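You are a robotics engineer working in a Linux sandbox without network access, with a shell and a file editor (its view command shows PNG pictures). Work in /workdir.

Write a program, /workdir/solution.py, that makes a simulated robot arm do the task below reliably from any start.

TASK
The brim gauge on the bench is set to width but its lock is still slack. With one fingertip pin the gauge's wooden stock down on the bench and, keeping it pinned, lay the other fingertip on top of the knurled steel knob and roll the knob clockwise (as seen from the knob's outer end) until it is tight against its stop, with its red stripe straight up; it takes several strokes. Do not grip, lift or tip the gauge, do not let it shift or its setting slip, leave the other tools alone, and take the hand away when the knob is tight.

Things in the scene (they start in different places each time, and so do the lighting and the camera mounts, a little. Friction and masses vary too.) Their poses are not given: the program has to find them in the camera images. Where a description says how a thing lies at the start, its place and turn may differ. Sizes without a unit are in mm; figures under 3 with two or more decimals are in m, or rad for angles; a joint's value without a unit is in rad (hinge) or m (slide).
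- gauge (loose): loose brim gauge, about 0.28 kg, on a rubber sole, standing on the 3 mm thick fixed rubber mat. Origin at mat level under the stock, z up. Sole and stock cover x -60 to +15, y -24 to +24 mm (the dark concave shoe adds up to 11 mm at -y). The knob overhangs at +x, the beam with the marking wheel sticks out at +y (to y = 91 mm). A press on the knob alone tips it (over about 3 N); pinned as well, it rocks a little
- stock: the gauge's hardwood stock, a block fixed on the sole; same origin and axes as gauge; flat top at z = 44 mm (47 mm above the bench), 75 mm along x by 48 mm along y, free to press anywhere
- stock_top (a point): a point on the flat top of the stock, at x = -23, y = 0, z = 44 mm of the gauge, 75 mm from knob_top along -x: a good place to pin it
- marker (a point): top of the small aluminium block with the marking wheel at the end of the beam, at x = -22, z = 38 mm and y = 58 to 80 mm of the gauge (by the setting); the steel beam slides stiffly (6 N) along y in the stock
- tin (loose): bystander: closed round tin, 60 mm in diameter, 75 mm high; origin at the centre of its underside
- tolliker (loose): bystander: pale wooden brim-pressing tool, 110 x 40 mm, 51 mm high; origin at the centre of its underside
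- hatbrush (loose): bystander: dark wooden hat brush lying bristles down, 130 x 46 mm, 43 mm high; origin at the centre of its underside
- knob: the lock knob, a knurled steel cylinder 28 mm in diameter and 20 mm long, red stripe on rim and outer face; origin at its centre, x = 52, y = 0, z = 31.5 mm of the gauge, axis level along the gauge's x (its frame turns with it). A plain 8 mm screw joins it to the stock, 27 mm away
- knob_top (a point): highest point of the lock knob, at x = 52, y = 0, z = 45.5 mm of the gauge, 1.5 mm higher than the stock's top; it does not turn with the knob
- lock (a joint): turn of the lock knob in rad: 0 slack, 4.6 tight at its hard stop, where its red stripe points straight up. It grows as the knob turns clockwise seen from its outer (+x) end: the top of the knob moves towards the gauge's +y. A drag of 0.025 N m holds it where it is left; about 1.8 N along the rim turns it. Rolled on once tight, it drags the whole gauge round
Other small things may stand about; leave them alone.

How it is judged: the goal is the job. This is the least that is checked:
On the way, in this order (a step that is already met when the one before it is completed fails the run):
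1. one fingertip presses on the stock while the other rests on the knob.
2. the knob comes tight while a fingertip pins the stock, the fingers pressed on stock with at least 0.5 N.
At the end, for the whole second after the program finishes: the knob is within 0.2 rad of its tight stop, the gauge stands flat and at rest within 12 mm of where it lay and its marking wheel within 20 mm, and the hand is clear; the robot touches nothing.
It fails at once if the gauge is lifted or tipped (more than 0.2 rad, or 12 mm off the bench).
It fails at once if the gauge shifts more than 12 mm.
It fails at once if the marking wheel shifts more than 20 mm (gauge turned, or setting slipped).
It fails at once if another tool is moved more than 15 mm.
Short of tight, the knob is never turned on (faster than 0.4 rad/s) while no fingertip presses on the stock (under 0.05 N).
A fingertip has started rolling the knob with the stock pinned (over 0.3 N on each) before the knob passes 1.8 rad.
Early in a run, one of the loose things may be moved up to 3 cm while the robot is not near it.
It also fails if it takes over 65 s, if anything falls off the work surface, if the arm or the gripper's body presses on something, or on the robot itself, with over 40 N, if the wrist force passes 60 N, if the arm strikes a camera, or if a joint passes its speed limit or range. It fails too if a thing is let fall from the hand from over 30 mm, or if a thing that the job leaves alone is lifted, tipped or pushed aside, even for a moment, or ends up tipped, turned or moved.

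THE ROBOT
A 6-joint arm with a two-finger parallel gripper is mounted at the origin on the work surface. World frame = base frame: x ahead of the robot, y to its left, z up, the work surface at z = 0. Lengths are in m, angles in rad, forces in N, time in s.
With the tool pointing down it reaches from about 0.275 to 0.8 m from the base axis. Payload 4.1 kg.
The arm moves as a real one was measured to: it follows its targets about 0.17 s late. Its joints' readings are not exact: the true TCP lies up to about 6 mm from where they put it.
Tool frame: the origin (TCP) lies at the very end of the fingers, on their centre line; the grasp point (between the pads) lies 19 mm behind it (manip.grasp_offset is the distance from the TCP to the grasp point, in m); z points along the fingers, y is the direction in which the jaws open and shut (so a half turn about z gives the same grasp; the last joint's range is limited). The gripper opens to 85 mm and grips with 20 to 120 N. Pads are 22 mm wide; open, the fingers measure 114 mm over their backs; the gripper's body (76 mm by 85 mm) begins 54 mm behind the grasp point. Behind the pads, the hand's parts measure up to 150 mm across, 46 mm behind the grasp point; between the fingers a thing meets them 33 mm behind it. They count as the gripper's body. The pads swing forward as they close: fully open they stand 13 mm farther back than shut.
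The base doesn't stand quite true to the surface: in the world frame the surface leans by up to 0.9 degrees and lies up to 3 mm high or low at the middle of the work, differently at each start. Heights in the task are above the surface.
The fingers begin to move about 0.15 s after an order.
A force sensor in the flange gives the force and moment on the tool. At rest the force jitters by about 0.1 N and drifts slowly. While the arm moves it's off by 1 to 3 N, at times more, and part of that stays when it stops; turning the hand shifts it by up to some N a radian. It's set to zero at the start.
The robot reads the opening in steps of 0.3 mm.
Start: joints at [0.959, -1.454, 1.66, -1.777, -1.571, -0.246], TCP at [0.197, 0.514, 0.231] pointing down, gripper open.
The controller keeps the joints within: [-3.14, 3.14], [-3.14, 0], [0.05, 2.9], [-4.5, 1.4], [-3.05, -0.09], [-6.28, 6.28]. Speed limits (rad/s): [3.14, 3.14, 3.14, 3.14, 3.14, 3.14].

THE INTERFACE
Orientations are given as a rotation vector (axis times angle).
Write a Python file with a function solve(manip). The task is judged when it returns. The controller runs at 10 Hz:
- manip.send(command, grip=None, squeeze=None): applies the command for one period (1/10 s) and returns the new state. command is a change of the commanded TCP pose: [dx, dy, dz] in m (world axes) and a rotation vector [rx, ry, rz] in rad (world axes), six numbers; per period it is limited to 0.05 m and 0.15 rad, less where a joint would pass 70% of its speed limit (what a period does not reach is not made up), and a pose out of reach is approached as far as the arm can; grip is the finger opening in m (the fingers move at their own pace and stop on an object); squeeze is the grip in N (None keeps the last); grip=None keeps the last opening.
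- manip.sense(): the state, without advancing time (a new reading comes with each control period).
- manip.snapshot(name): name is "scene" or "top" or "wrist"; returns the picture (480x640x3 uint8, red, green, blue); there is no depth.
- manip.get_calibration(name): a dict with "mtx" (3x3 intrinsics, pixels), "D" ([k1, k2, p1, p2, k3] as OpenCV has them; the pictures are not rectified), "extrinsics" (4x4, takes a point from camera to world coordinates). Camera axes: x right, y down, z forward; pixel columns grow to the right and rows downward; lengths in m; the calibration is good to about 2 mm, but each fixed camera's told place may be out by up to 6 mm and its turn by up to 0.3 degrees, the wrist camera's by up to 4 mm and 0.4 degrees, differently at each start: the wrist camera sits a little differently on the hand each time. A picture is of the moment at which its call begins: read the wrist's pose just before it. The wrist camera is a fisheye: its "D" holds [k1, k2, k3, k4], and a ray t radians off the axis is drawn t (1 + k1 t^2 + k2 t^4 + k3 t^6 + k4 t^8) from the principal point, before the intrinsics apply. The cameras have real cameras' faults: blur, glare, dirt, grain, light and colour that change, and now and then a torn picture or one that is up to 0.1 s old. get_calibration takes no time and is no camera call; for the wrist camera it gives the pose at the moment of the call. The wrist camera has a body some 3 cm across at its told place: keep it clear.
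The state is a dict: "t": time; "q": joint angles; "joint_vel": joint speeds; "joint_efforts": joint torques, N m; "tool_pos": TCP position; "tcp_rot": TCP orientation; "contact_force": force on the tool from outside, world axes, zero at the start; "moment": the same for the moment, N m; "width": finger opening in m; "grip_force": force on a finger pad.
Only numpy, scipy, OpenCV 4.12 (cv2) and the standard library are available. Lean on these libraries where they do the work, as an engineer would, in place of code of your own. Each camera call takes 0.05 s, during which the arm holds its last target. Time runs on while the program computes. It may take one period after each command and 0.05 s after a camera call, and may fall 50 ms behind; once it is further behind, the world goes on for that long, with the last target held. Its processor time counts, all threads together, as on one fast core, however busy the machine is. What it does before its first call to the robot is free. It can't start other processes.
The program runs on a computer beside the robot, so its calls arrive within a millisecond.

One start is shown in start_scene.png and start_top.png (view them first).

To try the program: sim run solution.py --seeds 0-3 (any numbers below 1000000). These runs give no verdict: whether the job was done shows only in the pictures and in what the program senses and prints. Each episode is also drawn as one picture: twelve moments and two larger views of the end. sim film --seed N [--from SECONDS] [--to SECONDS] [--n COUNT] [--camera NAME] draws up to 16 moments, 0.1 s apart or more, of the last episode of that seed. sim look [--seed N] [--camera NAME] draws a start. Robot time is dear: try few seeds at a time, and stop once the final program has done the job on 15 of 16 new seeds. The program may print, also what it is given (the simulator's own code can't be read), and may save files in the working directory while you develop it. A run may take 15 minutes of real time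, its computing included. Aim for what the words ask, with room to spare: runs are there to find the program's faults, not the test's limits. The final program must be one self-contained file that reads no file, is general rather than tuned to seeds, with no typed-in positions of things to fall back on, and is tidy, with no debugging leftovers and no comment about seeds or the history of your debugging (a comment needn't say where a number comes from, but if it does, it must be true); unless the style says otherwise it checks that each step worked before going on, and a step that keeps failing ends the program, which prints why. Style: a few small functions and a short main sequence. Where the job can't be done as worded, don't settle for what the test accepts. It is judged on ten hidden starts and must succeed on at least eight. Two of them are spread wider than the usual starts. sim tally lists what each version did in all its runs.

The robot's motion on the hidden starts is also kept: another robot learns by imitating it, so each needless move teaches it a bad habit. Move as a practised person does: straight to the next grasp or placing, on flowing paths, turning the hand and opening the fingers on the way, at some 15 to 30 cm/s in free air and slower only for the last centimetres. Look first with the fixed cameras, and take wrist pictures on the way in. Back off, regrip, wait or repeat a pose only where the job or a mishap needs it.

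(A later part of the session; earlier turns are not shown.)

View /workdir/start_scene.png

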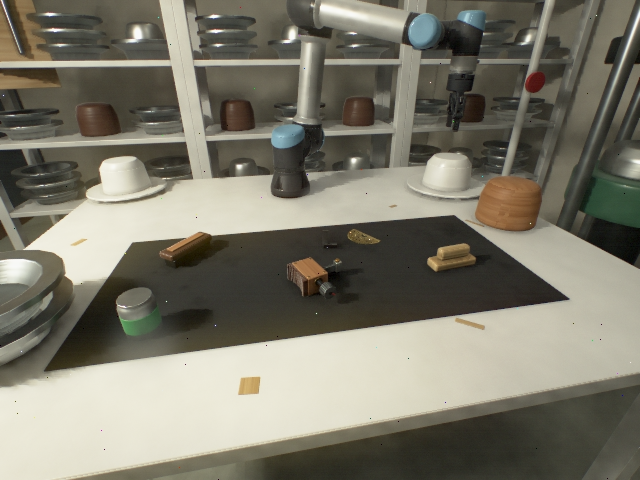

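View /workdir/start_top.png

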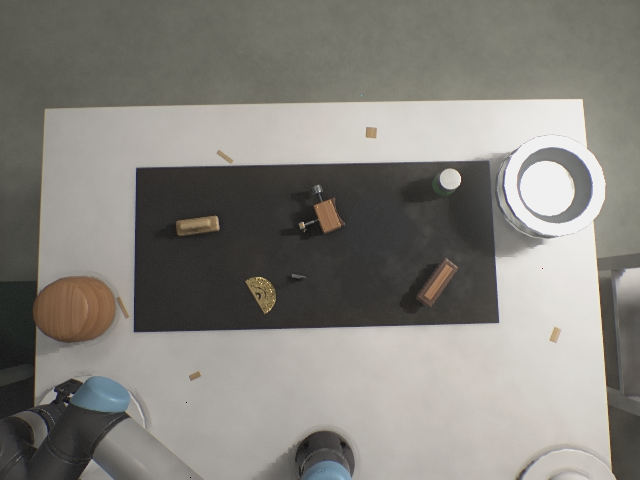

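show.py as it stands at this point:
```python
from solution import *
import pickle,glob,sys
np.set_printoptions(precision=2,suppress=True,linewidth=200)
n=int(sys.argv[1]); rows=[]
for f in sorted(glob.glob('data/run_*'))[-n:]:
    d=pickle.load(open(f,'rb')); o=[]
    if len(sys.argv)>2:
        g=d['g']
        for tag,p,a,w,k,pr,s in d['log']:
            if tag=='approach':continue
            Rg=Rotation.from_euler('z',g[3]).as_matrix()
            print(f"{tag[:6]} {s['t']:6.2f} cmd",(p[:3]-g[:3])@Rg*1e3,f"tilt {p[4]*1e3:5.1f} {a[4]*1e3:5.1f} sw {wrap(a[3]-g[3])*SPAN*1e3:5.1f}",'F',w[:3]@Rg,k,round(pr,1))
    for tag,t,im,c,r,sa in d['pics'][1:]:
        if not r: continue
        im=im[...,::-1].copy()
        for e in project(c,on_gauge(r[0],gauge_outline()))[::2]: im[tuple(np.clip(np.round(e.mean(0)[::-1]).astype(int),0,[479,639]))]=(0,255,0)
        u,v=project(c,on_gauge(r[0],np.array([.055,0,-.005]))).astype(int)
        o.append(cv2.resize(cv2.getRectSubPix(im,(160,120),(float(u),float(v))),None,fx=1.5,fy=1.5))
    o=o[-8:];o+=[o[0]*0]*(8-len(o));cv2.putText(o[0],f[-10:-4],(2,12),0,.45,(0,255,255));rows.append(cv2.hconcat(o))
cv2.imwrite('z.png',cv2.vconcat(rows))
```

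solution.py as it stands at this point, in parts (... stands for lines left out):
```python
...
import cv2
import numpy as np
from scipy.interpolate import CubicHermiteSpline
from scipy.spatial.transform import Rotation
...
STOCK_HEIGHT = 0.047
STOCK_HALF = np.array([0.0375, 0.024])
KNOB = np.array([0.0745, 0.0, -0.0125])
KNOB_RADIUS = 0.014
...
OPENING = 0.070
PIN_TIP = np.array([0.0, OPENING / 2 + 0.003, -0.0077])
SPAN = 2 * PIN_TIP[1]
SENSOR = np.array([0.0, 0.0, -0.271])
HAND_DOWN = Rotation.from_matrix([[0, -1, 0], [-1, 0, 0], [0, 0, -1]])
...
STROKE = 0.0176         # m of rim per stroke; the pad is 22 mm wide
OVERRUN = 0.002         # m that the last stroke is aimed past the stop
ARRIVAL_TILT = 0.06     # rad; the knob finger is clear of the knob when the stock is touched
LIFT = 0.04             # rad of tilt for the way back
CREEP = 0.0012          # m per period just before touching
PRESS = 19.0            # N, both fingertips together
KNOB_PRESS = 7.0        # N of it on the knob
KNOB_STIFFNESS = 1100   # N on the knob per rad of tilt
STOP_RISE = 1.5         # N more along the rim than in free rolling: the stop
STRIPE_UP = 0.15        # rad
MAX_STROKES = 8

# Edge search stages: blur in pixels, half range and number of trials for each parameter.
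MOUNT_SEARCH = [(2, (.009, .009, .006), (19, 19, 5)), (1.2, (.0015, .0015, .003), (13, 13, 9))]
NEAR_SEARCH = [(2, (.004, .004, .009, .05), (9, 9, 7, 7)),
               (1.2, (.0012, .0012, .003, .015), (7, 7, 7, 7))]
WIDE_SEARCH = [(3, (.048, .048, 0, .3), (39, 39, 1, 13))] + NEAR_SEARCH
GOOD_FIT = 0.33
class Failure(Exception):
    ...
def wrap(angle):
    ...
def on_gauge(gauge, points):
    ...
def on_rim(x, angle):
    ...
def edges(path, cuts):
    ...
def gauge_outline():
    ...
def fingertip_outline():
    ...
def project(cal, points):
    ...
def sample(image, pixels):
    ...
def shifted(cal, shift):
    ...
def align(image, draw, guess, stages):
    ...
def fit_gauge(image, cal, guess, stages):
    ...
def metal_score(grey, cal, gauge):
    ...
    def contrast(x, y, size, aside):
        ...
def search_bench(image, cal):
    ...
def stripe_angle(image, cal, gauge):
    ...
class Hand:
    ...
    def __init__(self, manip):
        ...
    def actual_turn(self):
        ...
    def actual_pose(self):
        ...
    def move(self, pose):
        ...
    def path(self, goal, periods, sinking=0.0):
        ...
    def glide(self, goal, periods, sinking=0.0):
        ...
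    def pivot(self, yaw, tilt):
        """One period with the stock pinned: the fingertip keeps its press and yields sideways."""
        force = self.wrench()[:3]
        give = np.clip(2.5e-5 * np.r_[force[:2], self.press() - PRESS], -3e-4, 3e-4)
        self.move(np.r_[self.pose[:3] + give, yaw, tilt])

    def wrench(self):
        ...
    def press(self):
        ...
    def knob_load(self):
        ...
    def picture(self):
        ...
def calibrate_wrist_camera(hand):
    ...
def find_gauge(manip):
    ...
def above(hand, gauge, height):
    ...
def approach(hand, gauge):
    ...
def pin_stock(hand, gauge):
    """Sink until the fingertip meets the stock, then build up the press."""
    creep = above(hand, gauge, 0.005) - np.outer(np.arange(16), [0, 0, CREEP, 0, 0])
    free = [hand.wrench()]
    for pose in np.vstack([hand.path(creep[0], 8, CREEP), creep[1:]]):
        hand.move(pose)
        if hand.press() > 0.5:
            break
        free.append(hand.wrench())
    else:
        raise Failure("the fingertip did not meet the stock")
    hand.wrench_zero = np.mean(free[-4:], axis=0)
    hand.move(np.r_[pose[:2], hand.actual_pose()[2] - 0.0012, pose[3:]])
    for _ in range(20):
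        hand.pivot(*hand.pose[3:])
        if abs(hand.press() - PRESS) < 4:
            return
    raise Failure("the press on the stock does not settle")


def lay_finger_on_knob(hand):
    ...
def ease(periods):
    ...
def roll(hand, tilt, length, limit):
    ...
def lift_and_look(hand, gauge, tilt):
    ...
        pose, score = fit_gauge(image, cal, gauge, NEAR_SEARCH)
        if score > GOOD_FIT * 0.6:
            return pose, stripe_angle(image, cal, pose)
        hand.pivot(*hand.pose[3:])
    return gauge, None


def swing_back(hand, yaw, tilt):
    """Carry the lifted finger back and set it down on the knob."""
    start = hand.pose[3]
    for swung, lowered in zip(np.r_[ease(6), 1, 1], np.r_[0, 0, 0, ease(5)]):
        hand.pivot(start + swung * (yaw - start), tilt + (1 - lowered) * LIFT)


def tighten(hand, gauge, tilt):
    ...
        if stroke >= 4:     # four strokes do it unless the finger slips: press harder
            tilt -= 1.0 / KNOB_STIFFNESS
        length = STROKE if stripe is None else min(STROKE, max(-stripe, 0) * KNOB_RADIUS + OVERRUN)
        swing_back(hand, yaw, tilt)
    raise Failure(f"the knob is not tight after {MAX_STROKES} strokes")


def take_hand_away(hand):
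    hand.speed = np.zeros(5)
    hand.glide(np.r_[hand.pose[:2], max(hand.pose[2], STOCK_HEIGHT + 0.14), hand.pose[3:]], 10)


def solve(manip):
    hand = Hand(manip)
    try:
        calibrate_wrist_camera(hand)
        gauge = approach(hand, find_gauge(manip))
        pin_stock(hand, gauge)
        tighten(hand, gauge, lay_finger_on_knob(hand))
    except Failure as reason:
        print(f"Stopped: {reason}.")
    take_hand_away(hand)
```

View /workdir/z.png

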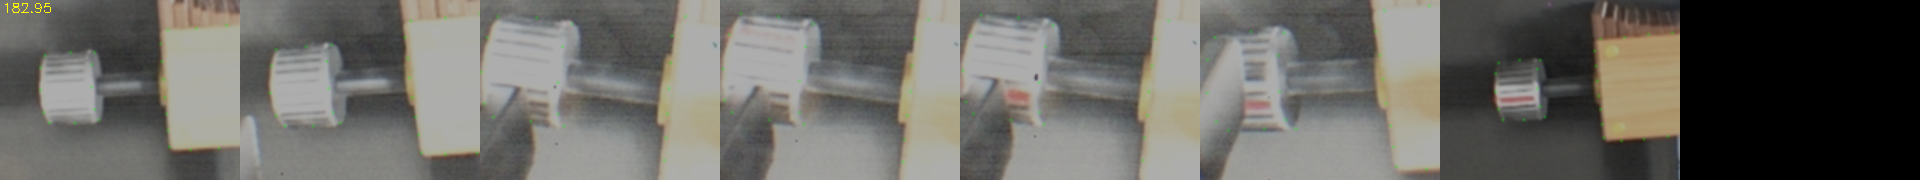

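```bash
cd /workdir; python3 - <<'E'
s=open('solution.py').read()
def rep(a,b):
    global s
    assert s.count(a)==1,a
    s=s.replace(a,b)
rep('''        force = self.wrench()[:3]
        give = np.clip(2.5e-5 * np.r_[force[:2], self.press() - PRESS], -3e-4, 3e-4)
''','''        side = self.wrench()[:2]
        excess = np.r_[side - np.clip(side, -2, 2), self.press() - PRESS]
        give = np.clip(3e-5 * excess, -3e-4, 3e-4)
''')
rep("the fingertip keeps its press and yields sideways.","keep up the press, and yield to a side load.")
rep("hand.actual_pose()[2] - 0.0012","hand.actual_pose()[2] - 0.0013")
rep("abs(hand.press() - PRESS) < 4","abs(hand.press() - PRESS) < 7")
a=s.index("def swing_back"); b=s.index("def take_hand_away")
s=s[:a]+'''def swing_back(hand, gauge, tilt):
    """Carry the lifted finger back to the start of a stroke and lower it to the tilt."""
    yaw, lifted = hand.pose[3:]
    x, y, _ = on_gauge(gauge, KNOB) - hand.pose[:3]
    swing = wrap(np.arctan2(y, x) - STROKE / 2 / SPAN - yaw)
    for swung, lowered in zip(np.r_[ease(6), 1, 1, 1], np.r_[0, 0, 0, ease(5), 1]):
        hand.pivot(yaw + swung * swing, lifted + lowered * (tilt - lifted))


def tighten(hand, gauge):
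    """Stroke the knob until it is at its stop with the stripe up."""
    tilt = lay_finger_on_knob(hand)
    length, rolling, stalls = STROKE, None, 0
    for stroke in range(1, MAX_STROKES + 1):
        limit = 6.5 if rolling is None else rolling + STOP_RISE
        forces = roll(hand, tilt, length, limit)
        seen, stripe = lift_and_look(hand, gauge, tilt)
        stiffened = rolling is not None and max(forces[-2:]) > rolling + STOP_RISE / 2
        if stripe is not None and stripe > -STRIPE_UP and (stiffened or length < STROKE):
            print(f"Tight after {stroke} strokes; the stripe is {stripe:+.2f} rad from straight up.")
            return
        if np.linalg.norm(on_gauge(seen, KNOB)[:2] - on_gauge(gauge, KNOB)[:2]) > 0.007:
            raise Failure("the gauge is creeping")
        stalls += max(forces) > limit
        if stalls == 3:
            raise Failure("the knob resists, but its stripe is not seen at the top")
        length = STROKE if stripe is None else min(STROKE, max(-stripe, 0) * KNOB_RADIUS + OVERRUN)
        if max(forces) < LEAST_ROLLING:     # the finger was not on the knob
            swing_back(hand, gauge, ARRIVAL_TILT)
            tilt = lay_finger_on_knob(hand)
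            continue
        if rolling is None:
            rolling = np.median(forces[len(forces) // 3:])
        if stroke >= 4:                     # four strokes do it unless the finger slips
            tilt -= 1.0 / KNOB_STIFFNESS
        swing_back(hand, gauge, tilt)
    raise Failure(f"the knob is not tight after {MAX_STROKES} strokes")


'''+s[b:]
rep("tighten(hand, gauge, lay_finger_on_knob(hand))","tighten(hand, gauge)")
rep("STOP_RISE = 1.5 ","LEAST_ROLLING = 1.8     # N along the rim that it takes to turn the knob\nSTOP_RISE = 1.6 ")
open('solution.py','w').write(s)
E
cat solution.py wrap.txt > dev.py; sim run dev.py --seeds 2-7; python3 show.py 6
```

View /workdir/z.png

```text
seed 2: ran (19.55 s, 0.1 s of it while the program computed)
  peaks (forces smoothed over 0.04 s; joint_speed as a share of its limit): {'wrist_N': 20.37, 'joint_speed': 0.57}
  printed:
    Tight after 4 strokes; the stripe is +0.03 rad from straight up.
    log 1799214238.33 T 17.9 mount [ 5.5 -0.5 -0.8]
     approach 3.40 [ 2.5  1.  -3.   6.7] sc 0.74 stripe None
     approach 4.05 [0. 0. 0. 0.] sc 0.68 stripe None
     lift_and 10.00 [-0.1 -0.4  0.   0. ] sc 0.56 stripe None
     lift_and 12.45 [-0.1 -0.4  0.  16.7] sc 0.58 stripe -1.467
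     lift_and 14.90 [-0.1 -0.4  0.  11.7] sc 0.57 stripe -0.144
     lift_and 16.85 [-0.2 -0.8  1.   6.7] sc 0.51 stripe 0.032
     solve 18.20 [ 0.1  0.4  0.  16.7] sc 0.74 stripe -0.021
     touch-seen 0.9 peak 20.1
     roll FB 7.8 press 18.4..20.1 [0.2 2.5 3.5 3.3 3.2 2.7 2.8 2.6 2.7 2.8 2.7 2.7]
     roll FB 8.2 press 18.5..20.0 [-1.6  0.8  2.9  3.   2.9  2.8  2.8  2.6  2.7  2.8  2.5  2.1]
     roll FB 8.5 press 18.5..20.0 [-1.6  0.9  2.6  2.9  2.6  3.   2.5  2.8  2.6  2.6  2.7  2.2]
     roll FB 8.2 press 19.1..20.1 [-1.7  0.1  2.5  2.5  2.5  2.7  4.2]
seed 3: ran (20.19 s, 0.09 s of it while the program computed)
  peaks (forces smoothed over 0.04 s; joint_speed as a share of its limit): {'wrist_N': 34.85, 'joint_speed': 0.47}
  printed:
    Tight after 5 strokes; the stripe is -0.07 rad from straight up.
    log 1799214239.18 T 18.5 mount [ 2.  -0.3  2.3]
     approach 2.59 [0.6 0.5 0.  0. ] sc 0.72 stripe None
     approach 3.24 [0. 0. 0. 0.] sc 0.69 stripe None
     lift_and 8.39 [-0.  -0.6  0.   5. ] sc 0.58 stripe 0.11
     lift_and 10.24 [-0.  -0.8  1.   0. ] sc 0.55 stripe None
     lift_and 12.69 [-0.  -0.6  0.   5. ] sc 0.57 stripe None
     lift_and 15.14 [-0.  -0.6  0.   0. ] sc 0.58 stripe -0.946
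     lift_and 17.49 [-0.  -0.6  0.  11.7] sc 0.58 stripe -0.074
     solve 18.84 [ 0.7  0.6  0.  11.7] sc 0.75 stripe -0.089
     touch-seen 2.4 peak 33.2
     roll FB 7.5 press 17.7..20.0 [0.7 2.5 2.9 2.7 2.8 2.4 2.6 2.7 2.8 2.6 2.4 1.9]
     roll FB 8.9 press 18.2..21.5 [-1.8 -0.5  2.   1.7  2.   1.9]
     roll FB 8.0 press 17.4..21.6 [0.  1.8 2.2 2.5 2.8 2.7 2.6 2.7 2.5 2.2 1.8 1.9]
     roll FB 7.4 press 17.3..21.9 [-2.2  1.2  2.2  2.6  2.8  2.6  2.5  2.6  3.   2.4  2.3  1.9]
     roll FB 9.3 press 18.9..22.4 [-2.3  0.7  1.8  2.3  2.9  2.5  2.9  3.   2.5  4.7  4.9]
seed 4: ran (17.64 s, 0.09 s of it while the program computed)
  peaks (forces smoothed over 0.04 s; joint_speed as a share of its limit): {'wrist_N': 24.57, 'joint_speed': 0.23}
  printed:
    Tight after 4 strokes; the stripe is -0.02 rad from straight up.
    log 1799214239.04 T 16.0 mount [ 1.8 -0.3 -2.3]
     approach 2.99 [-0.1 -0.1  1.  -5. ] sc 0.70 stripe None
     approach 3.64 [0. 0. 0. 0.] sc 0.66 stripe None
     lift_and 8.09 [  1.   -0.4   1.  -10. ] sc 0.54 stripe None
     lift_and 10.54 [  1.6  -0.9   2.  -10. ] sc 0.52 stripe -1.503
     lift_and 12.99 [  0.4  -0.4   1.  -10. ] sc 0.52 stripe -0.246
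     lift_and 14.94 [ 0.1  0.1 -1.   1.7] sc 0.54 stripe -0.015
     solve 16.29 [0.  0.  1.  6.7] sc 0.72 stripe -0.078
     touch-seen 3.2 peak 22.7
     roll FB 9.6 press 17.4..20.5 [0.3 2.3 2.5 2.6 2.6 2.5 2.9 2.6 2.4 1.8 1.7 2.1]
     roll FB 9.4 press 18.1..21.3 [-1.9  0.9  2.   2.5  2.5  2.9  2.3  2.7  2.7  2.1  2.   1.8]
     roll FB 9.3 press 18.1..21.3 [-2.   0.9  2.2  2.2  2.5  2.7  2.6  2.5  2.6  2.   1.9  1.8]
     roll FB 8.8 press 17.5..21.2 [-1.7  0.9  2.2  2.   3.4  4.6  4.8]
seed 5: ran (23.54 s, 0.09 s of it while the program computed)
  peaks (forces smoothed over 0.04 s; joint_speed as a share of its limit): {'wrist_N': 19.89, 'joint_speed': 0.18}
  printed:
    Stopped: the other fingertip did not meet the knob.
    log 1799214241.52 T 21.9 mount [-0.5 -1.  -1.5]
     approach 2.89 [-1.4 -2.4  2.  -5. ] sc 0.75 stripe None
     approach 3.54 [0. 0. 0. 0.] sc 0.68 stripe None
     lift_and 9.29 [0.3 1.7 4.  5. ] sc 0.57 stripe -0.229
     lift_and 11.24 [ 0.1  0.7  5.  21.7] sc 0.55 stripe None
     lift_and 13.69 [0.3 1.7 4.  5. ] sc 0.58 stripe 0.136
     lift_and 15.54 [ 0.1  1.6  4.  15. ] sc 0.54 stripe None
     solve 22.19 [-0.6  0.7  5.   5. ] sc 0.76 stripe -1.587
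     touch-seen 5.3 peak 19.9
     roll FB 7.0 press 18.1..19.5 [0.1 2.5 3.9 3.9 3.2 3.2 3.  2.7 2.9 2.3 2.5 2.3]
     roll FB 5.2 press 18.8..19.4 [-0.9 -0.5  1.4  2.7  3.8  3.1  3.3]
     roll FB 6.9 press 18.9..19.5 [-1.3 -0.2  1.5  3.1  3.8  2.8  2.8  2.6  2.4  2.6  2.5  2.4]
     roll FB 2.7 press 18.9..19.2 [-1.8 -1.4 -0.5  0.7  1.6  1.7]
seed 6: ran (12.61 s, 0.06 s of it while the program computed)
  peaks (forces smoothed over 0.04 s; joint_speed as a share of its limit): {'wrist_N': 28.19, 'joint_speed': 0.22}
  printed:
    Stopped: the other fingertip did not meet the knob.
    log 1799214248.40 T 11.0 mount [ 2.3 -1.3  3.8]
     approach 3.36 [ 0.2 -0.5  0.   0. ] sc 0.75 stripe None
     approach 4.01 [0. 0. 0. 0.] sc 0.74 stripe None
     solve 11.26 [ 0.2 -0.5  0.  -1.7] sc 0.76 stripe None
     touch-seen 1.5 peak 26.5
seed 7: ran (20.31 s, 0.06 s of it while the program computed)
  peaks (forces smoothed over 0.04 s; joint_speed as a share of its limit): {'wrist_N': 31.17, 'joint_speed': 0.25}
  printed:
    Tight after 5 strokes; the stripe is +0.03 rad from straight up.
    log 1799214254.96 T 18.7 mount [2.5 1.  1.5]
     approach 2.96 [-5.8  3.5 -5.   3.3] sc 0.66 stripe None
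     approach 3.61 [ 0.1 -0.2  0.   5. ] sc 0.62 stripe None
     approach 4.16 [0. 0. 0. 0.] sc 0.62 stripe None
     lift_and 8.71 [-0.5  0.6 -2.   6.7] sc 0.49 stripe -0.09
     lift_and 10.66 [-0.5  0.6 -2.   1.7] sc 0.54 stripe None
     lift_and 13.11 [-0.5  0.6 -2.  -6.7] sc 0.50 stripe -1.572
     lift_and 15.56 [ 0.2 -0.3  0.   5. ] sc 0.51 stripe -0.473
     lift_and 17.61 [-0.2  0.3 -2.  11.7] sc 0.53 stripe 0.03
     solve 18.96 [-0.6  0.8  0.  11.7] sc 0.68 stripe -0.057
     touch-seen 2.3 peak 29.1
     roll FB 9.3 press 17.8..20.7 [0.9 2.9 2.8 2.9 2.8 3.1 2.9 2.7 2.8 2.5 2.  2.3]
     roll FB 9.7 press 18.8..21.5 [-1.7 -0.2  2.4  2.9  2.5  2.7  2.5]
     roll FB 9.6 press 18.0..21.1 [-0.4  2.5  2.7  2.9  3.   3.1  2.8  2.8  2.7  3.1  2.9  2.5]
     roll FB 10.2 press 18.0..21.5 [-1.6  0.8  2.2  2.6  2.7  2.8  3.   3.   3.   3.   2.7  2.3]
     roll FB 11.1 press 17.6..21.9 [-1.4  1.7  2.8  2.7  2.6  2.8  5.   4.5]
seed 2 drawn, picture: /workdir/pics/film_17_2.png
seed 3 drawn, picture: /workdir/pics/film_17_3.png
seed 4 drawn, picture: /workdir/pics/film_17_4.png
seed 5 drawn, picture: /workdir/pics/film_17_5.png
seed 6 drawn, picture: /workdir/pics/film_17_6.png
seed 7 drawn, picture: /workdir/pics/film_17_7.png
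6 run
```

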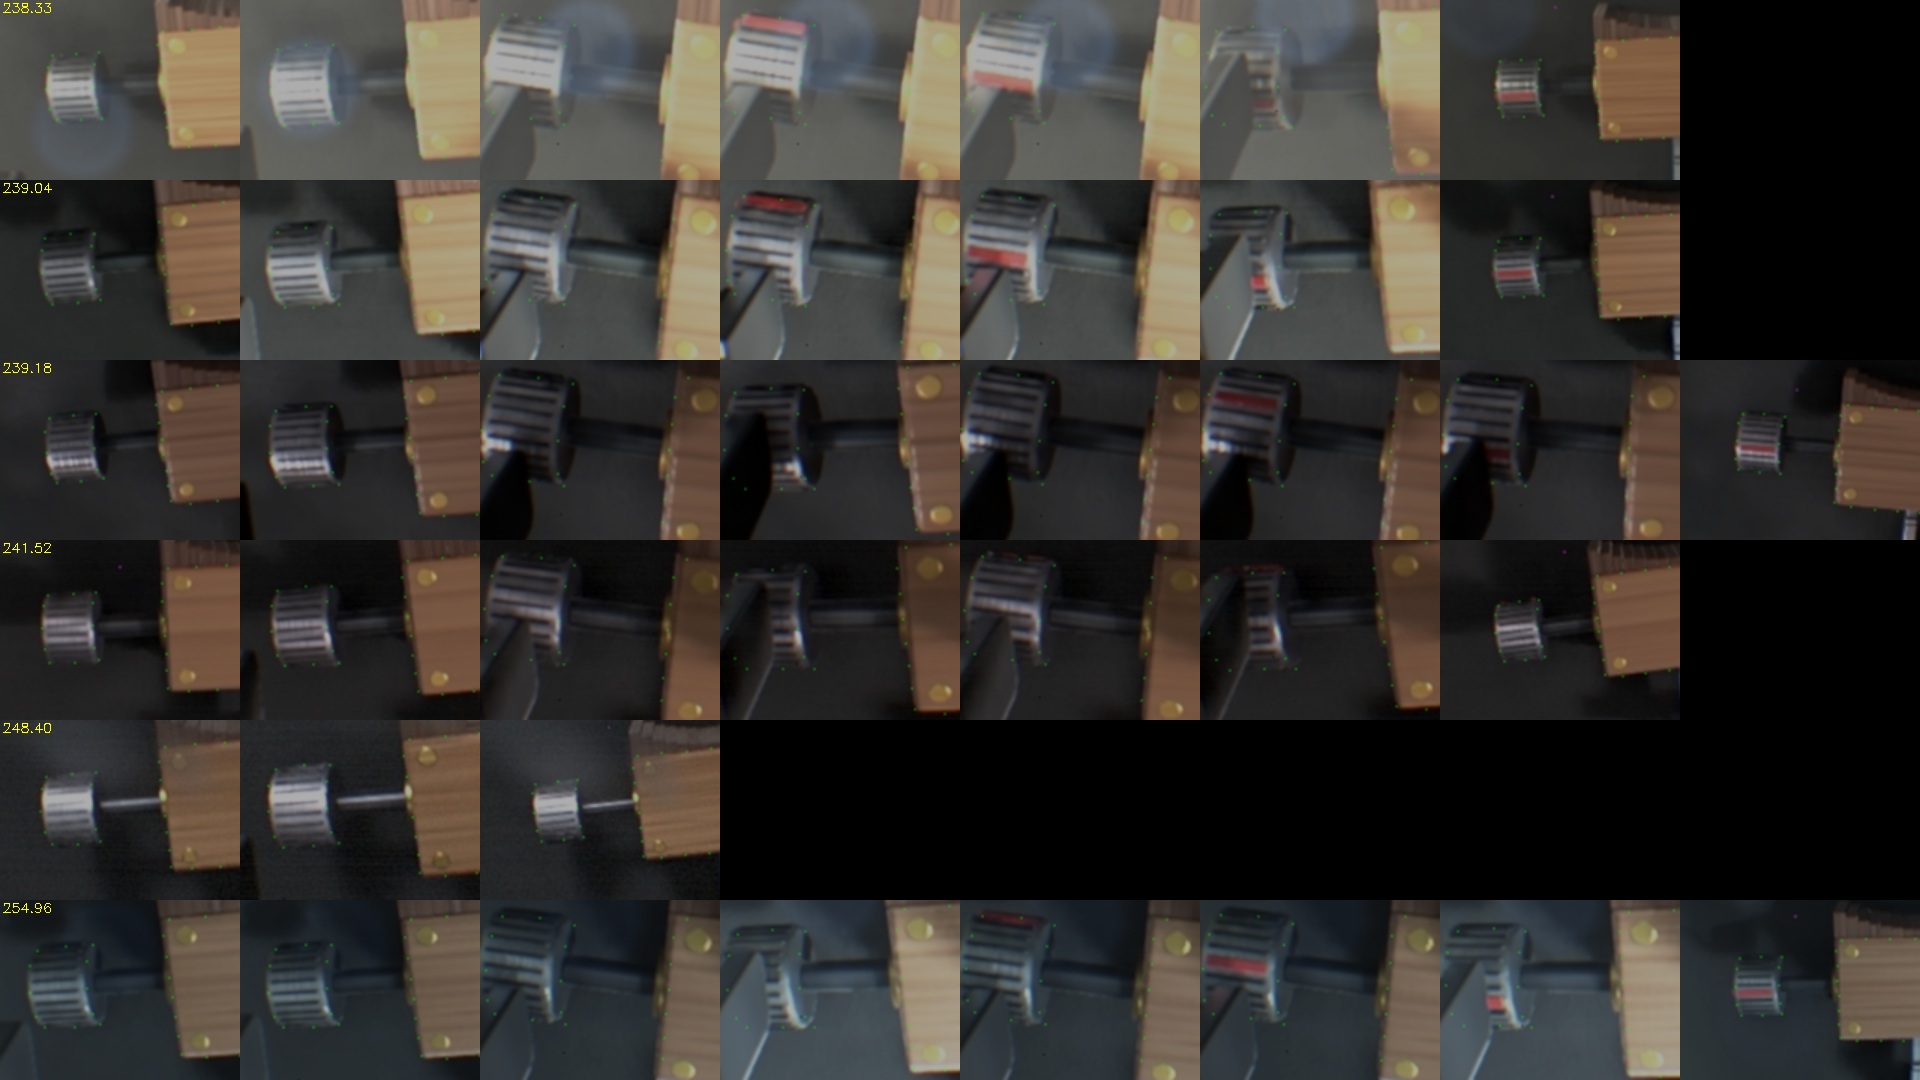

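```bash
cd /workdir; python3 show.py 2 v | awk '/take_h/{exit}1' | tail -58; echo; python3 show.py 3 v | awk '/take_h/{exit}1' | tail -60 | head -40
cat > t5.py <<'E'
from solution import *
import pickle,glob
o=[]
for f in sorted(glob.glob('data/run_*')):
    d=pickle.load(open(f,'rb'))
    for tag,t,im,c,r,sa in d['pics']:
        if tag!='lift_and_look': continue
        ang=np.arange(-1.9,.7,.02); rim=on_rim(np.linspace(.011,-.011,70),ang[:,None])
        u=sample(im,project(c,on_gauge(r[0],rim))).astype(float); u=np.clip(u*200/np.percentile(u,98),0,255).astype(np.uint8)
        u=cv2.resize(u[...,::-1],None,fx=2,fy=2); cv2.putText(u,str(len(o)),(2,12),0,.45,(0,255,255)); o.append(cv2.copyMakeBorder(u,2,2,2,2,0))
o+=[o[0]*0]*(-len(o)%13)
cv2.imwrite('z.png',cv2.vconcat([cv2.hconcat(o[i:i+13]) for i in range(0,len(o),13)]))
E
python3 t5.py
```

View /workdir/z.png

```text
pin_st   4.26 cmd [-1.22 -0.4  28.29] tilt  60.0  60.1 sw  -8.8 F [-3.4  -5.25  0.69] [ 7.22 -0.09] 0.0
pin_st   4.36 cmd [-1.25 -0.32 22.8 ] tilt  60.0  60.0 sw  -8.7 F [-2.67 -4.88  0.69] [ 5.03 -0.26] 0.0
pin_st   4.46 cmd [-1.3  -0.23 17.75] tilt  60.0  60.0 sw  -8.7 F [-3.09 -5.33 -0.17] [ 6.07 -0.15] 0.0
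pin_st   4.56 cmd [-1.37 -0.14 13.3 ] tilt  60.0  59.9 sw  -8.7 F [-3.13 -5.43  0.51] [6.37 0.14] 0.0
pin_st   4.66 cmd [-1.43 -0.07  9.59] tilt  60.0  59.9 sw  -8.7 F [-3.57 -5.55  0.58] [ 7.71 -0.15] 0.0
pin_st   4.76 cmd [-1.48 -0.02  6.77] tilt  60.0  59.9 sw  -8.7 F [-3.45 -5.55  0.73] [ 7.05 -0.1 ] 0.0
pin_st   4.86 cmd [-1.5 -0.   5. ] tilt  60.0  59.9 sw  -8.8 F [-2.95 -5.29  0.25] [ 5.75 -0.  ] 0.0
pin_st   4.96 cmd [-1.5 -0.   3.8] tilt  60.0  59.9 sw  -8.8 F [-3.11 -5.35  0.22] [ 6.18 -0.22] 0.0
pin_st   5.06 cmd [-1.5 -0.   2.6] tilt  60.0  59.9 sw  -8.8 F [-3.06 -5.32  0.72] [ 6.1  -0.06] 0.0
pin_st   5.16 cmd [-1.5 -0.   1.4] tilt  60.0  60.0 sw  -8.8 F [-3.14 -5.48  0.17] [ 6.21 -0.04] 0.0
pin_st   5.26 cmd [-1.5 -0.   0.2] tilt  60.0  60.0 sw  -8.8 F [-3.23 -5.43  0.35] [ 6.44 -0.13] 0.0
pin_st   5.36 cmd [-1.5 -0.  -1. ] tilt  60.0  60.6 sw  -8.8 F [-9.45 -0.09 18.21] [ 5.88 -0.19] 17.7
pin_st   5.46 cmd [-1.5  -0.    0.25] tilt  60.0  61.2 sw  -8.8 F [-10.33   8.37  27.16] [-0.26 -0.08] 26.5
pin_st   5.56 cmd [-1.76  0.16  0.47] tilt  60.0  61.2 sw  -8.8 F [-8.36  6.31 21.3 ] [0.22 0.04] 20.7
lay_fi   5.66 cmd [-1.98  0.27  0.52] tilt  56.0  60.8 sw  -8.8 F [-5.31  4.12 16.72] [-0.79  0.17] 16.3
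lay_fi   5.76 cmd [-2.1   0.33  0.44] tilt  52.0  58.9 sw  -8.8 F [-3.21  3.49 14.56] [ 0.54 -0.01] 14.0
lay_fi   5.86 cmd [-2.17  0.36  0.29] tilt  48.0  55.8 sw  -8.8 F [-1.75  2.45 13.69] [-0.23  0.05] 13.6
lay_fi   5.96 cmd [-2.18  0.36  0.13] tilt  44.0  52.2 sw  -8.8 F [-1.29  2.41 14.64] [-0.52  0.11] 14.5
lay_fi   6.06 cmd [-2.19  0.37 -0.01] tilt  45.6  49.0 sw  -8.8 F [-1.59  3.13 16.  ] [-0.57  0.07] 16.1
lay_fi   6.16 cmd [-2.21  0.38 -0.09] tilt  42.3  47.8 sw  -8.8 F [-1.83  3.31 17.63] [-0.68  0.11] 17.4
lay_fi   6.26 cmd [-2.23  0.4  -0.14] tilt  41.0  46.1 sw  -8.8 F [-1.93  3.72 18.58] [-1.05  0.16] 18.3
lay_fi   6.36 cmd [-2.26  0.43 -0.16] tilt  39.0  44.4 sw  -8.8 F [-1.81  3.72 18.85] [-1.54  0.09] 18.8
lay_fi   6.46 cmd [-2.28  0.47 -0.17] tilt  36.9  42.7 sw  -8.8 F [-2.07  3.11 18.9 ] [-0.38  0.09] 18.9
lay_fi   6.56 cmd [-2.32  0.48 -0.18] tilt  36.2  40.8 sw  -8.8 F [-2.16  3.23 18.67] [ 0.73 -0.03] 18.8
lay_fi   6.66 cmd [-2.35  0.5  -0.18] tilt  35.4  39.6 sw  -8.8 F [-1.69  3.04 18.45] [0.17 0.04] 18.7
lay_fi   6.76 cmd [-2.37  0.51 -0.19] tilt  33.6  38.6 sw  -8.8 F [-1.25  2.83 18.09] [-0.07  0.06] 18.5
lay_fi   6.86 cmd [-2.38  0.51 -0.21] tilt  32.4  37.3 sw  -8.8 F [-0.82  2.68 18.3 ] [-0.81  0.04] 18.5
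lay_fi   6.96 cmd [-2.38  0.52 -0.22] tilt  30.5  36.0 sw  -8.8 F [-0.76  2.73 18.51] [-0.42  0.04] 18.5
lay_fi   7.06 cmd [-2.38  0.52 -0.24] tilt  29.5  34.4 sw  -8.8 F [-0.95  2.76 18.78] [-0.03  0.05] 18.7
lay_fi   7.16 cmd [-2.38  0.52 -0.25] tilt  28.3  33.1 sw  -8.8 F [-1.11  2.69 18.78] [0.29 0.04] 18.8
lay_fi   7.26 cmd [-2.38  0.53 -0.25] tilt  27.2  31.9 sw  -8.8 F [-1.27  2.65 18.99] [0.69 0.01] 18.9
lay_fi   7.36 cmd [-2.39  0.53 -0.25] tilt  26.4  30.8 sw  -8.8 F [-1.19  2.74 19.47] [ 0.76 -0.02] 19.0
lay_fi   7.46 cmd [-2.39  0.53 -0.25] tilt  25.3  29.8 sw  -8.8 F [-1.02  2.57 19.13] [0.2  0.01] 19.0
lay_fi   7.56 cmd [-2.39  0.53 -0.26] tilt  23.9  28.8 sw  -8.8 F [-1.09  2.3  18.95] [0.68 0.15] 18.9
lay_fi   7.66 cmd [-2.39  0.53 -0.26] tilt  23.3  27.7 sw  -8.8 F [-0.85  2.61 19.5 ] [0.15 0.04] 18.9
lay_fi   7.76 cmd [-2.39  0.53 -0.26] tilt  21.7  26.7 sw  -8.8 F [-0.71  2.31 19.16] [-0.35  0.17] 18.9
lay_fi   7.86 cmd [-2.39  0.53 -0.26] tilt  20.2  25.4 sw  -8.8 F [-0.59  2.69 19.12] [-0.6   0.06] 18.9
lay_fi   7.96 cmd [-2.39  0.54 -0.26] tilt  18.7  24.0 sw  -8.8 F [-0.76  2.6  19.32] [0.   0.07] 19.0
lay_fi   8.06 cmd [-2.39  0.54 -0.26] tilt  17.9  22.6 sw  -8.8 F [-0.83  2.61 19.24] [ 0.14 -0.04] 19.0
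lay_fi   8.16 cmd [-2.39  0.54 -0.26] tilt  16.6  21.4 sw  -8.8 F [-1.05  2.74 19.5 ] [ 1.24 -0.21] 19.0
lay_fi   8.26 cmd [-2.39  0.54 -0.27] tilt  16.4  20.3 sw  -8.8 F [-0.85  2.32 19.21] [0.21 0.14] 19.0
lay_fi   8.36 cmd [-2.39  0.54 -0.27] tilt  14.4  19.5 sw  -8.8 F [-1.    2.54 19.23] [1.24 0.02] 19.0
lay_fi   8.46 cmd [-2.39  0.54 -0.27] tilt  14.5  18.4 sw  -8.8 F [-0.91  2.48 19.36] [0.76 0.1 ] 19.0
lay_fi   8.56 cmd [-2.39  0.54 -0.27] tilt  12.9  17.6 sw  -8.8 F [-0.7   2.62 19.29] [0.33 0.03] 19.0
lay_fi   8.66 cmd [-2.39  0.55 -0.27] tilt  11.8  16.6 sw  -8.8 F [-0.85  2.69 19.32] [0.98 0.04] 19.0
lay_fi   8.76 cmd [-2.39  0.55 -0.27] tilt  11.4  15.5 sw  -8.8 F [-0.81  2.66 19.52] [ 0.8  -0.03] 19.0
lay_fi   8.86 cmd [-2.39  0.55 -0.27] tilt  10.1  14.7 sw  -8.8 F [-0.99  2.65 19.38] [ 1.7  -0.07] 19.0
lay_fi   8.96 cmd [-2.39  0.55 -0.27] tilt  10.1  13.8 sw  -8.8 F [-0.93  2.6  19.44] [ 1.45 -0.  ] 19.0
lay_fi   9.06 cmd [-2.39  0.55 -0.27] tilt   9.0  13.2 sw  -8.8 F [-0.93  2.61 19.43] [ 2.03 -0.03] 19.0
lay_fi   9.16 cmd [-2.39  0.55 -0.27] tilt   9.0  12.6 sw  -8.8 F [-0.96  2.55 19.28] [ 1.95 -0.01] 19.0
lay_fi   9.26 cmd [-2.39  0.55 -0.27] tilt   8.2  12.2 sw  -8.8 F [-0.81  2.34 19.06] [ 2.52 -0.01] 18.9
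lay_fi   9.36 cmd [-2.39  0.55 -0.27] tilt   8.3  11.7 sw  -8.8 F [-0.89  1.98 19.02] [2.71 0.06] 18.9
lay_fi   9.46 cmd [-2.39  0.55 -0.27] tilt   8.0  11.5 sw  -8.8 F [-0.98  2.09 19.11] [ 3.28 -0.04] 19.0
lay_fi   9.56 cmd [-2.39  0.55 -0.27] tilt   8.3  11.3 sw  -8.8 F [-1.03  1.93 19.23] [3.38 0.06] 19.0
lay_fi   9.66 cmd [-2.39  0.55 -0.28] tilt   8.3  11.4 sw  -8.8 F [-0.79  2.06 19.14] [ 2.54 -0.  ] 19.0
lay_fi   9.76 cmd [-2.39  0.55 -0.28] tilt   7.6  11.3 sw  -8.8 F [-0.81  2.05 19.37] [ 2.72 -0.01] 19.0
lay_fi   9.86 cmd [-2.39  0.55 -0.28] tilt   7.7  11.0 sw  -8.8 F [-0.83  2.15 19.12] [ 2.88 -0.04] 19.0
lay_fi   9.96 cmd [-2.39  0.55 -0.28] tilt   7.5  10.8 sw  -8.8 F [-1.13  2.3  19.15] [ 3.98 -0.08] 19.0

roll  14.94 cmd [-1.94  0.91  2.75] tilt  20.5  23.0 sw  -9.2 F [ 0.06 -0.21 18.12] [ 1.71 -0.47] 18.9
roll  15.04 cmd [-1.94  0.91  2.74] tilt  20.5  22.9 sw  -8.7 F [ 0.5  -0.29 18.43] [1.5 0.7] 19.1
roll  15.14 cmd [-1.94  0.91  2.75] tilt  20.5  23.0 sw  -8.2 F [ 0.07 -0.43 17.92] [3.42 1.62] 19.2
roll  15.24 cmd [-1.94  0.91  2.75] tilt  20.5  23.0 sw  -7.9 F [ 0.18  0.01 18.25] [4.23 1.67] 19.2
lift_a  15.34 cmd [-1.94  0.91  2.76] tilt  30.5  23.9 sw  -7.8 F [-0.04 -0.72 17.7 ] [2.28 2.03] 19.1
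lift_a  15.44 cmd [-1.94  0.91  2.76] tilt  50.5  30.1 sw  -7.7 F [-0.36 -0.4  17.74] [-0.98 -0.39] 18.9
lift_a  15.54 cmd [-1.94  0.91  2.76] tilt  60.5  43.1 sw  -7.7 F [-0.54 -0.37 17.54] [-0.6  -0.61] 18.5
swing_  15.69 cmd [-1.94  0.91  2.74] tilt  60.5  58.0 sw  -7.7 F [ 0.06 -1.15 17.53] [-1.13 -0.32] 18.3
swing_  15.79 cmd [-1.94  0.91  2.72] tilt  60.5  61.2 sw  -7.8 F [-0.03 -0.83 17.49] [-1.49 -0.47] 18.4
swing_  15.89 cmd [-1.94  0.91  2.7 ] tilt  60.5  62.2 sw  -8.1 F [-0.47 -0.48 17.84] [-0.56 -0.78] 18.7
swing_  15.99 cmd [-1.94  0.91  2.7 ] tilt  60.4  62.6 sw  -8.5 F [-0.65 -0.48 18.15] [-0.41 -0.92] 18.9
swing_  16.09 cmd [-1.94  0.91  2.69] tilt  60.3  62.6 sw  -8.9 F [-0.6  -0.46 18.49] [-1.24 -1.18] 19.1
swing_  16.19 cmd [-1.94  0.91  2.7 ] tilt  60.2  62.6 sw  -9.3 F [-1.03 -0.68 18.02] [-0.54 -1.01] 19.1
swing_  16.29 cmd [-1.94  0.91  2.7 ] tilt  60.0  62.5 sw  -9.5 F [-0.73 -0.93 18.02] [-1.69 -0.97] 19.1
swing_  16.39 cmd [-1.94  0.91  2.7 ] tilt  60.0  62.4 sw  -9.6 F [-0.8  -0.9  17.96] [-1.36 -1.  ] 19.1
swing_  16.49 cmd [-1.94  0.91  2.71] tilt  60.0  62.3 sw  -9.7 F [-0.73 -0.97 17.9 ] [-1.45 -0.89] 19.1
lay_fi  16.59 cmd [-1.94  0.91  2.71] tilt  56.0  61.9 sw  -9.7 F [-0.36 -0.86 17.75] [-1.44 -0.85] 19.0
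lay_fi  16.69 cmd [-1.94  0.91  2.71] tilt  52.0  59.7 sw  -9.7 F [-0.09 -0.23 18.08] [-1.88 -0.95] 19.1
lay_fi  16.79 cmd [-1.94  0.91  2.71] tilt  48.0  56.3 sw  -9.7 F [-0.64 -0.34 18.86] [-0.01 -1.17] 19.1
lay_fi  16.89 cmd [-1.94  0.91  2.71] tilt  44.0  52.5 sw  -9.7 F [-0.73  0.02 18.66] [ 0.74 -1.49] 19.1
lay_fi  16.99 cmd [-1.94  0.91  2.72] tilt  47.4  49.3 sw  -9.7 F [-0.59 -0.15 18.79] [-0.42 -1.32] 19.2
lay_fi  17.09 cmd [-1.94  0.91  2.72] tilt  43.1  48.8 sw  -9.7 F [-0.27 -0.03 18.86] [-0.16 -1.17] 19.1
lay_fi  17.19 cmd [-1.94  0.91  2.72] tilt  42.9  47.1 sw  -9.7 F [-0.26 -0.05 18.55] [-0.57 -1.05] 19.1
lay_fi  17.29 cmd [-1.94  0.91  2.73] tilt  40.8  45.7 sw  -9.7 F [-0.18 -0.07 18.44] [-0.76 -1.05] 19.1
lay_fi  17.39 cmd [-1.94  0.91  2.73] tilt  39.2  44.1 sw  -9.7 F [-0.14  0.25 18.51] [-0.6  -1.28] 19.0
lay_fi  17.49 cmd [-1.94  0.91  2.73] tilt  37.8  42.5 sw  -9.7 F [-0.22  0.1  18.24] [-0.47 -1.2 ] 19.0
lay_fi  17.59 cmd [-1.94  0.91  2.73] tilt  36.3  40.9 sw  -9.7 F [-0.3   0.06 17.99] [-0.3  -1.19] 19.0
lay_fi  17.69 cmd [-1.94  0.91  2.73] tilt  34.9  39.4 sw  -9.7 F [-0.2   0.23 18.04] [-0.37 -1.19] 19.0
lay_fi  17.79 cmd [-1.94  0.91  2.73] tilt  33.3  38.0 sw  -9.7 F [-0.05  0.1  18.  ] [-0.94 -1.09] 19.0
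lay_fi  17.89 cmd [-1.94  0.91  2.73] tilt  31.4  36.5 sw  -9.7 F [-0.25 -0.15 17.62] [-0.37 -0.91] 19.0
lay_fi  17.99 cmd [-1.94  0.91  2.73] tilt  30.3  34.8 sw  -9.7 F [ 0.23 -0.38 17.73] [-1.96 -0.82] 19.0
lay_fi  18.09 cmd [-1.94  0.91  2.73] tilt  27.2  33.2 sw  -9.7 F [-0.19 -0.6  17.94] [-0.54 -0.78] 19.0
lay_fi  18.19 cmd [-1.94  0.91  2.73] tilt  27.0  31.2 sw  -9.7 F [-0.14  0.02 18.21] [-0.35 -1.19] 19.0
lay_fi  18.29 cmd [-1.94  0.91  2.73] tilt  25.1  29.8 sw  -9.7 F [-0.19 -0.01 18.23] [ 0.06 -1.14] 19.0
lay_fi  18.39 cmd [-1.94  0.91  2.73] tilt  24.1  28.4 sw  -9.7 F [-0.08 -0.04 18.2 ] [-0.19 -1.09] 19.0
lay_fi  18.49 cmd [-1.94  0.91  2.73] tilt  22.4  27.0 sw  -9.7 F [ 0.08 -0.16 18.14] [-0.57 -1.04] 19.0
lay_fi  18.59 cmd [-1.94  0.91  2.73] tilt  20.8  25.6 sw  -9.7 F [ 0.26 -0.27 18.13] [-0.96 -1.08] 19.0
lay_fi  18.69 cmd [-1.94  0.91  2.73] tilt  18.9  24.0 sw  -9.7 F [ 0.1  -0.01 18.28] [-0.15 -1.31] 19.0
lay_fi  18.79 cmd [-1.94  0.91  2.73] tilt  18.1  22.4 sw  -9.7 F [-0.04 -0.34 18.46] [ 0.3  -1.15] 19.0
lay_fi  18.89 cmd [-1.94  0.91  2.73] tilt  16.9  21.1 sw  -9.7 F [-0.01  0.02 18.55] [ 0.88 -1.27] 19.0
Traceback (most recent call last):
  File "/workdir/show.py", line 12, in <module>
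    print(f"{tag[:6]} {s['t']:6.2f} cmd",(p[:3]-g[:3])@Rg*1e3,f"tilt {p[4]*1e3:5.1f} {a[4]*1e3:5.1f} sw {wrap(a[3]-g[3])*SPAN*1e3:5.1f}",'F',w[:3]@Rg,k,round(pr,1))
    ~~~~~^^^^^^^^^^^^^^^^^^^^^^^^^^^^^^^^^^^^^^^^^^^^^^^^^^^^^^^^^^^^^^^^^^^^^^^^^^^^^^^^^^^^^^^^^^^^^^^^^^^^^^^^^^^^^^^^^^^^^^^^^^^^^^^^^^^^^^^^^^^^^^^^^^^^^^^^^^^
BrokenPipeError: [Errno 32] Broken pipe
Traceback (most recent call last):
  File "/workdir/show.py", line 12, in <module>
    print(f"{tag[:6]} {s['t']:6.2f} cmd",(p[:3]-g[:3])@Rg*1e3,f"tilt {p[4]*1e3:5.1f} {a[4]*1e3:5.1f} sw {wrap(a[3]-g[3])*SPAN*1e3:5.1f}",'F',w[:3]@Rg,k,round(pr,1))
    ~~~~~^^^^^^^^^^^^^^^^^^^^^^^^^^^^^^^^^^^^^^^^^^^^^^^^^^^^^^^^^^^^^^^^^^^^^^^^^^^^^^^^^^^^^^^^^^^^^^^^^^^^^^^^^^^^^^^^^^^^^^^^^^^^^^^^^^^^^^^^^^^^^^^^^^^^^^^^^^^
BrokenPipeError: [Errno 32] Broken pipe
```

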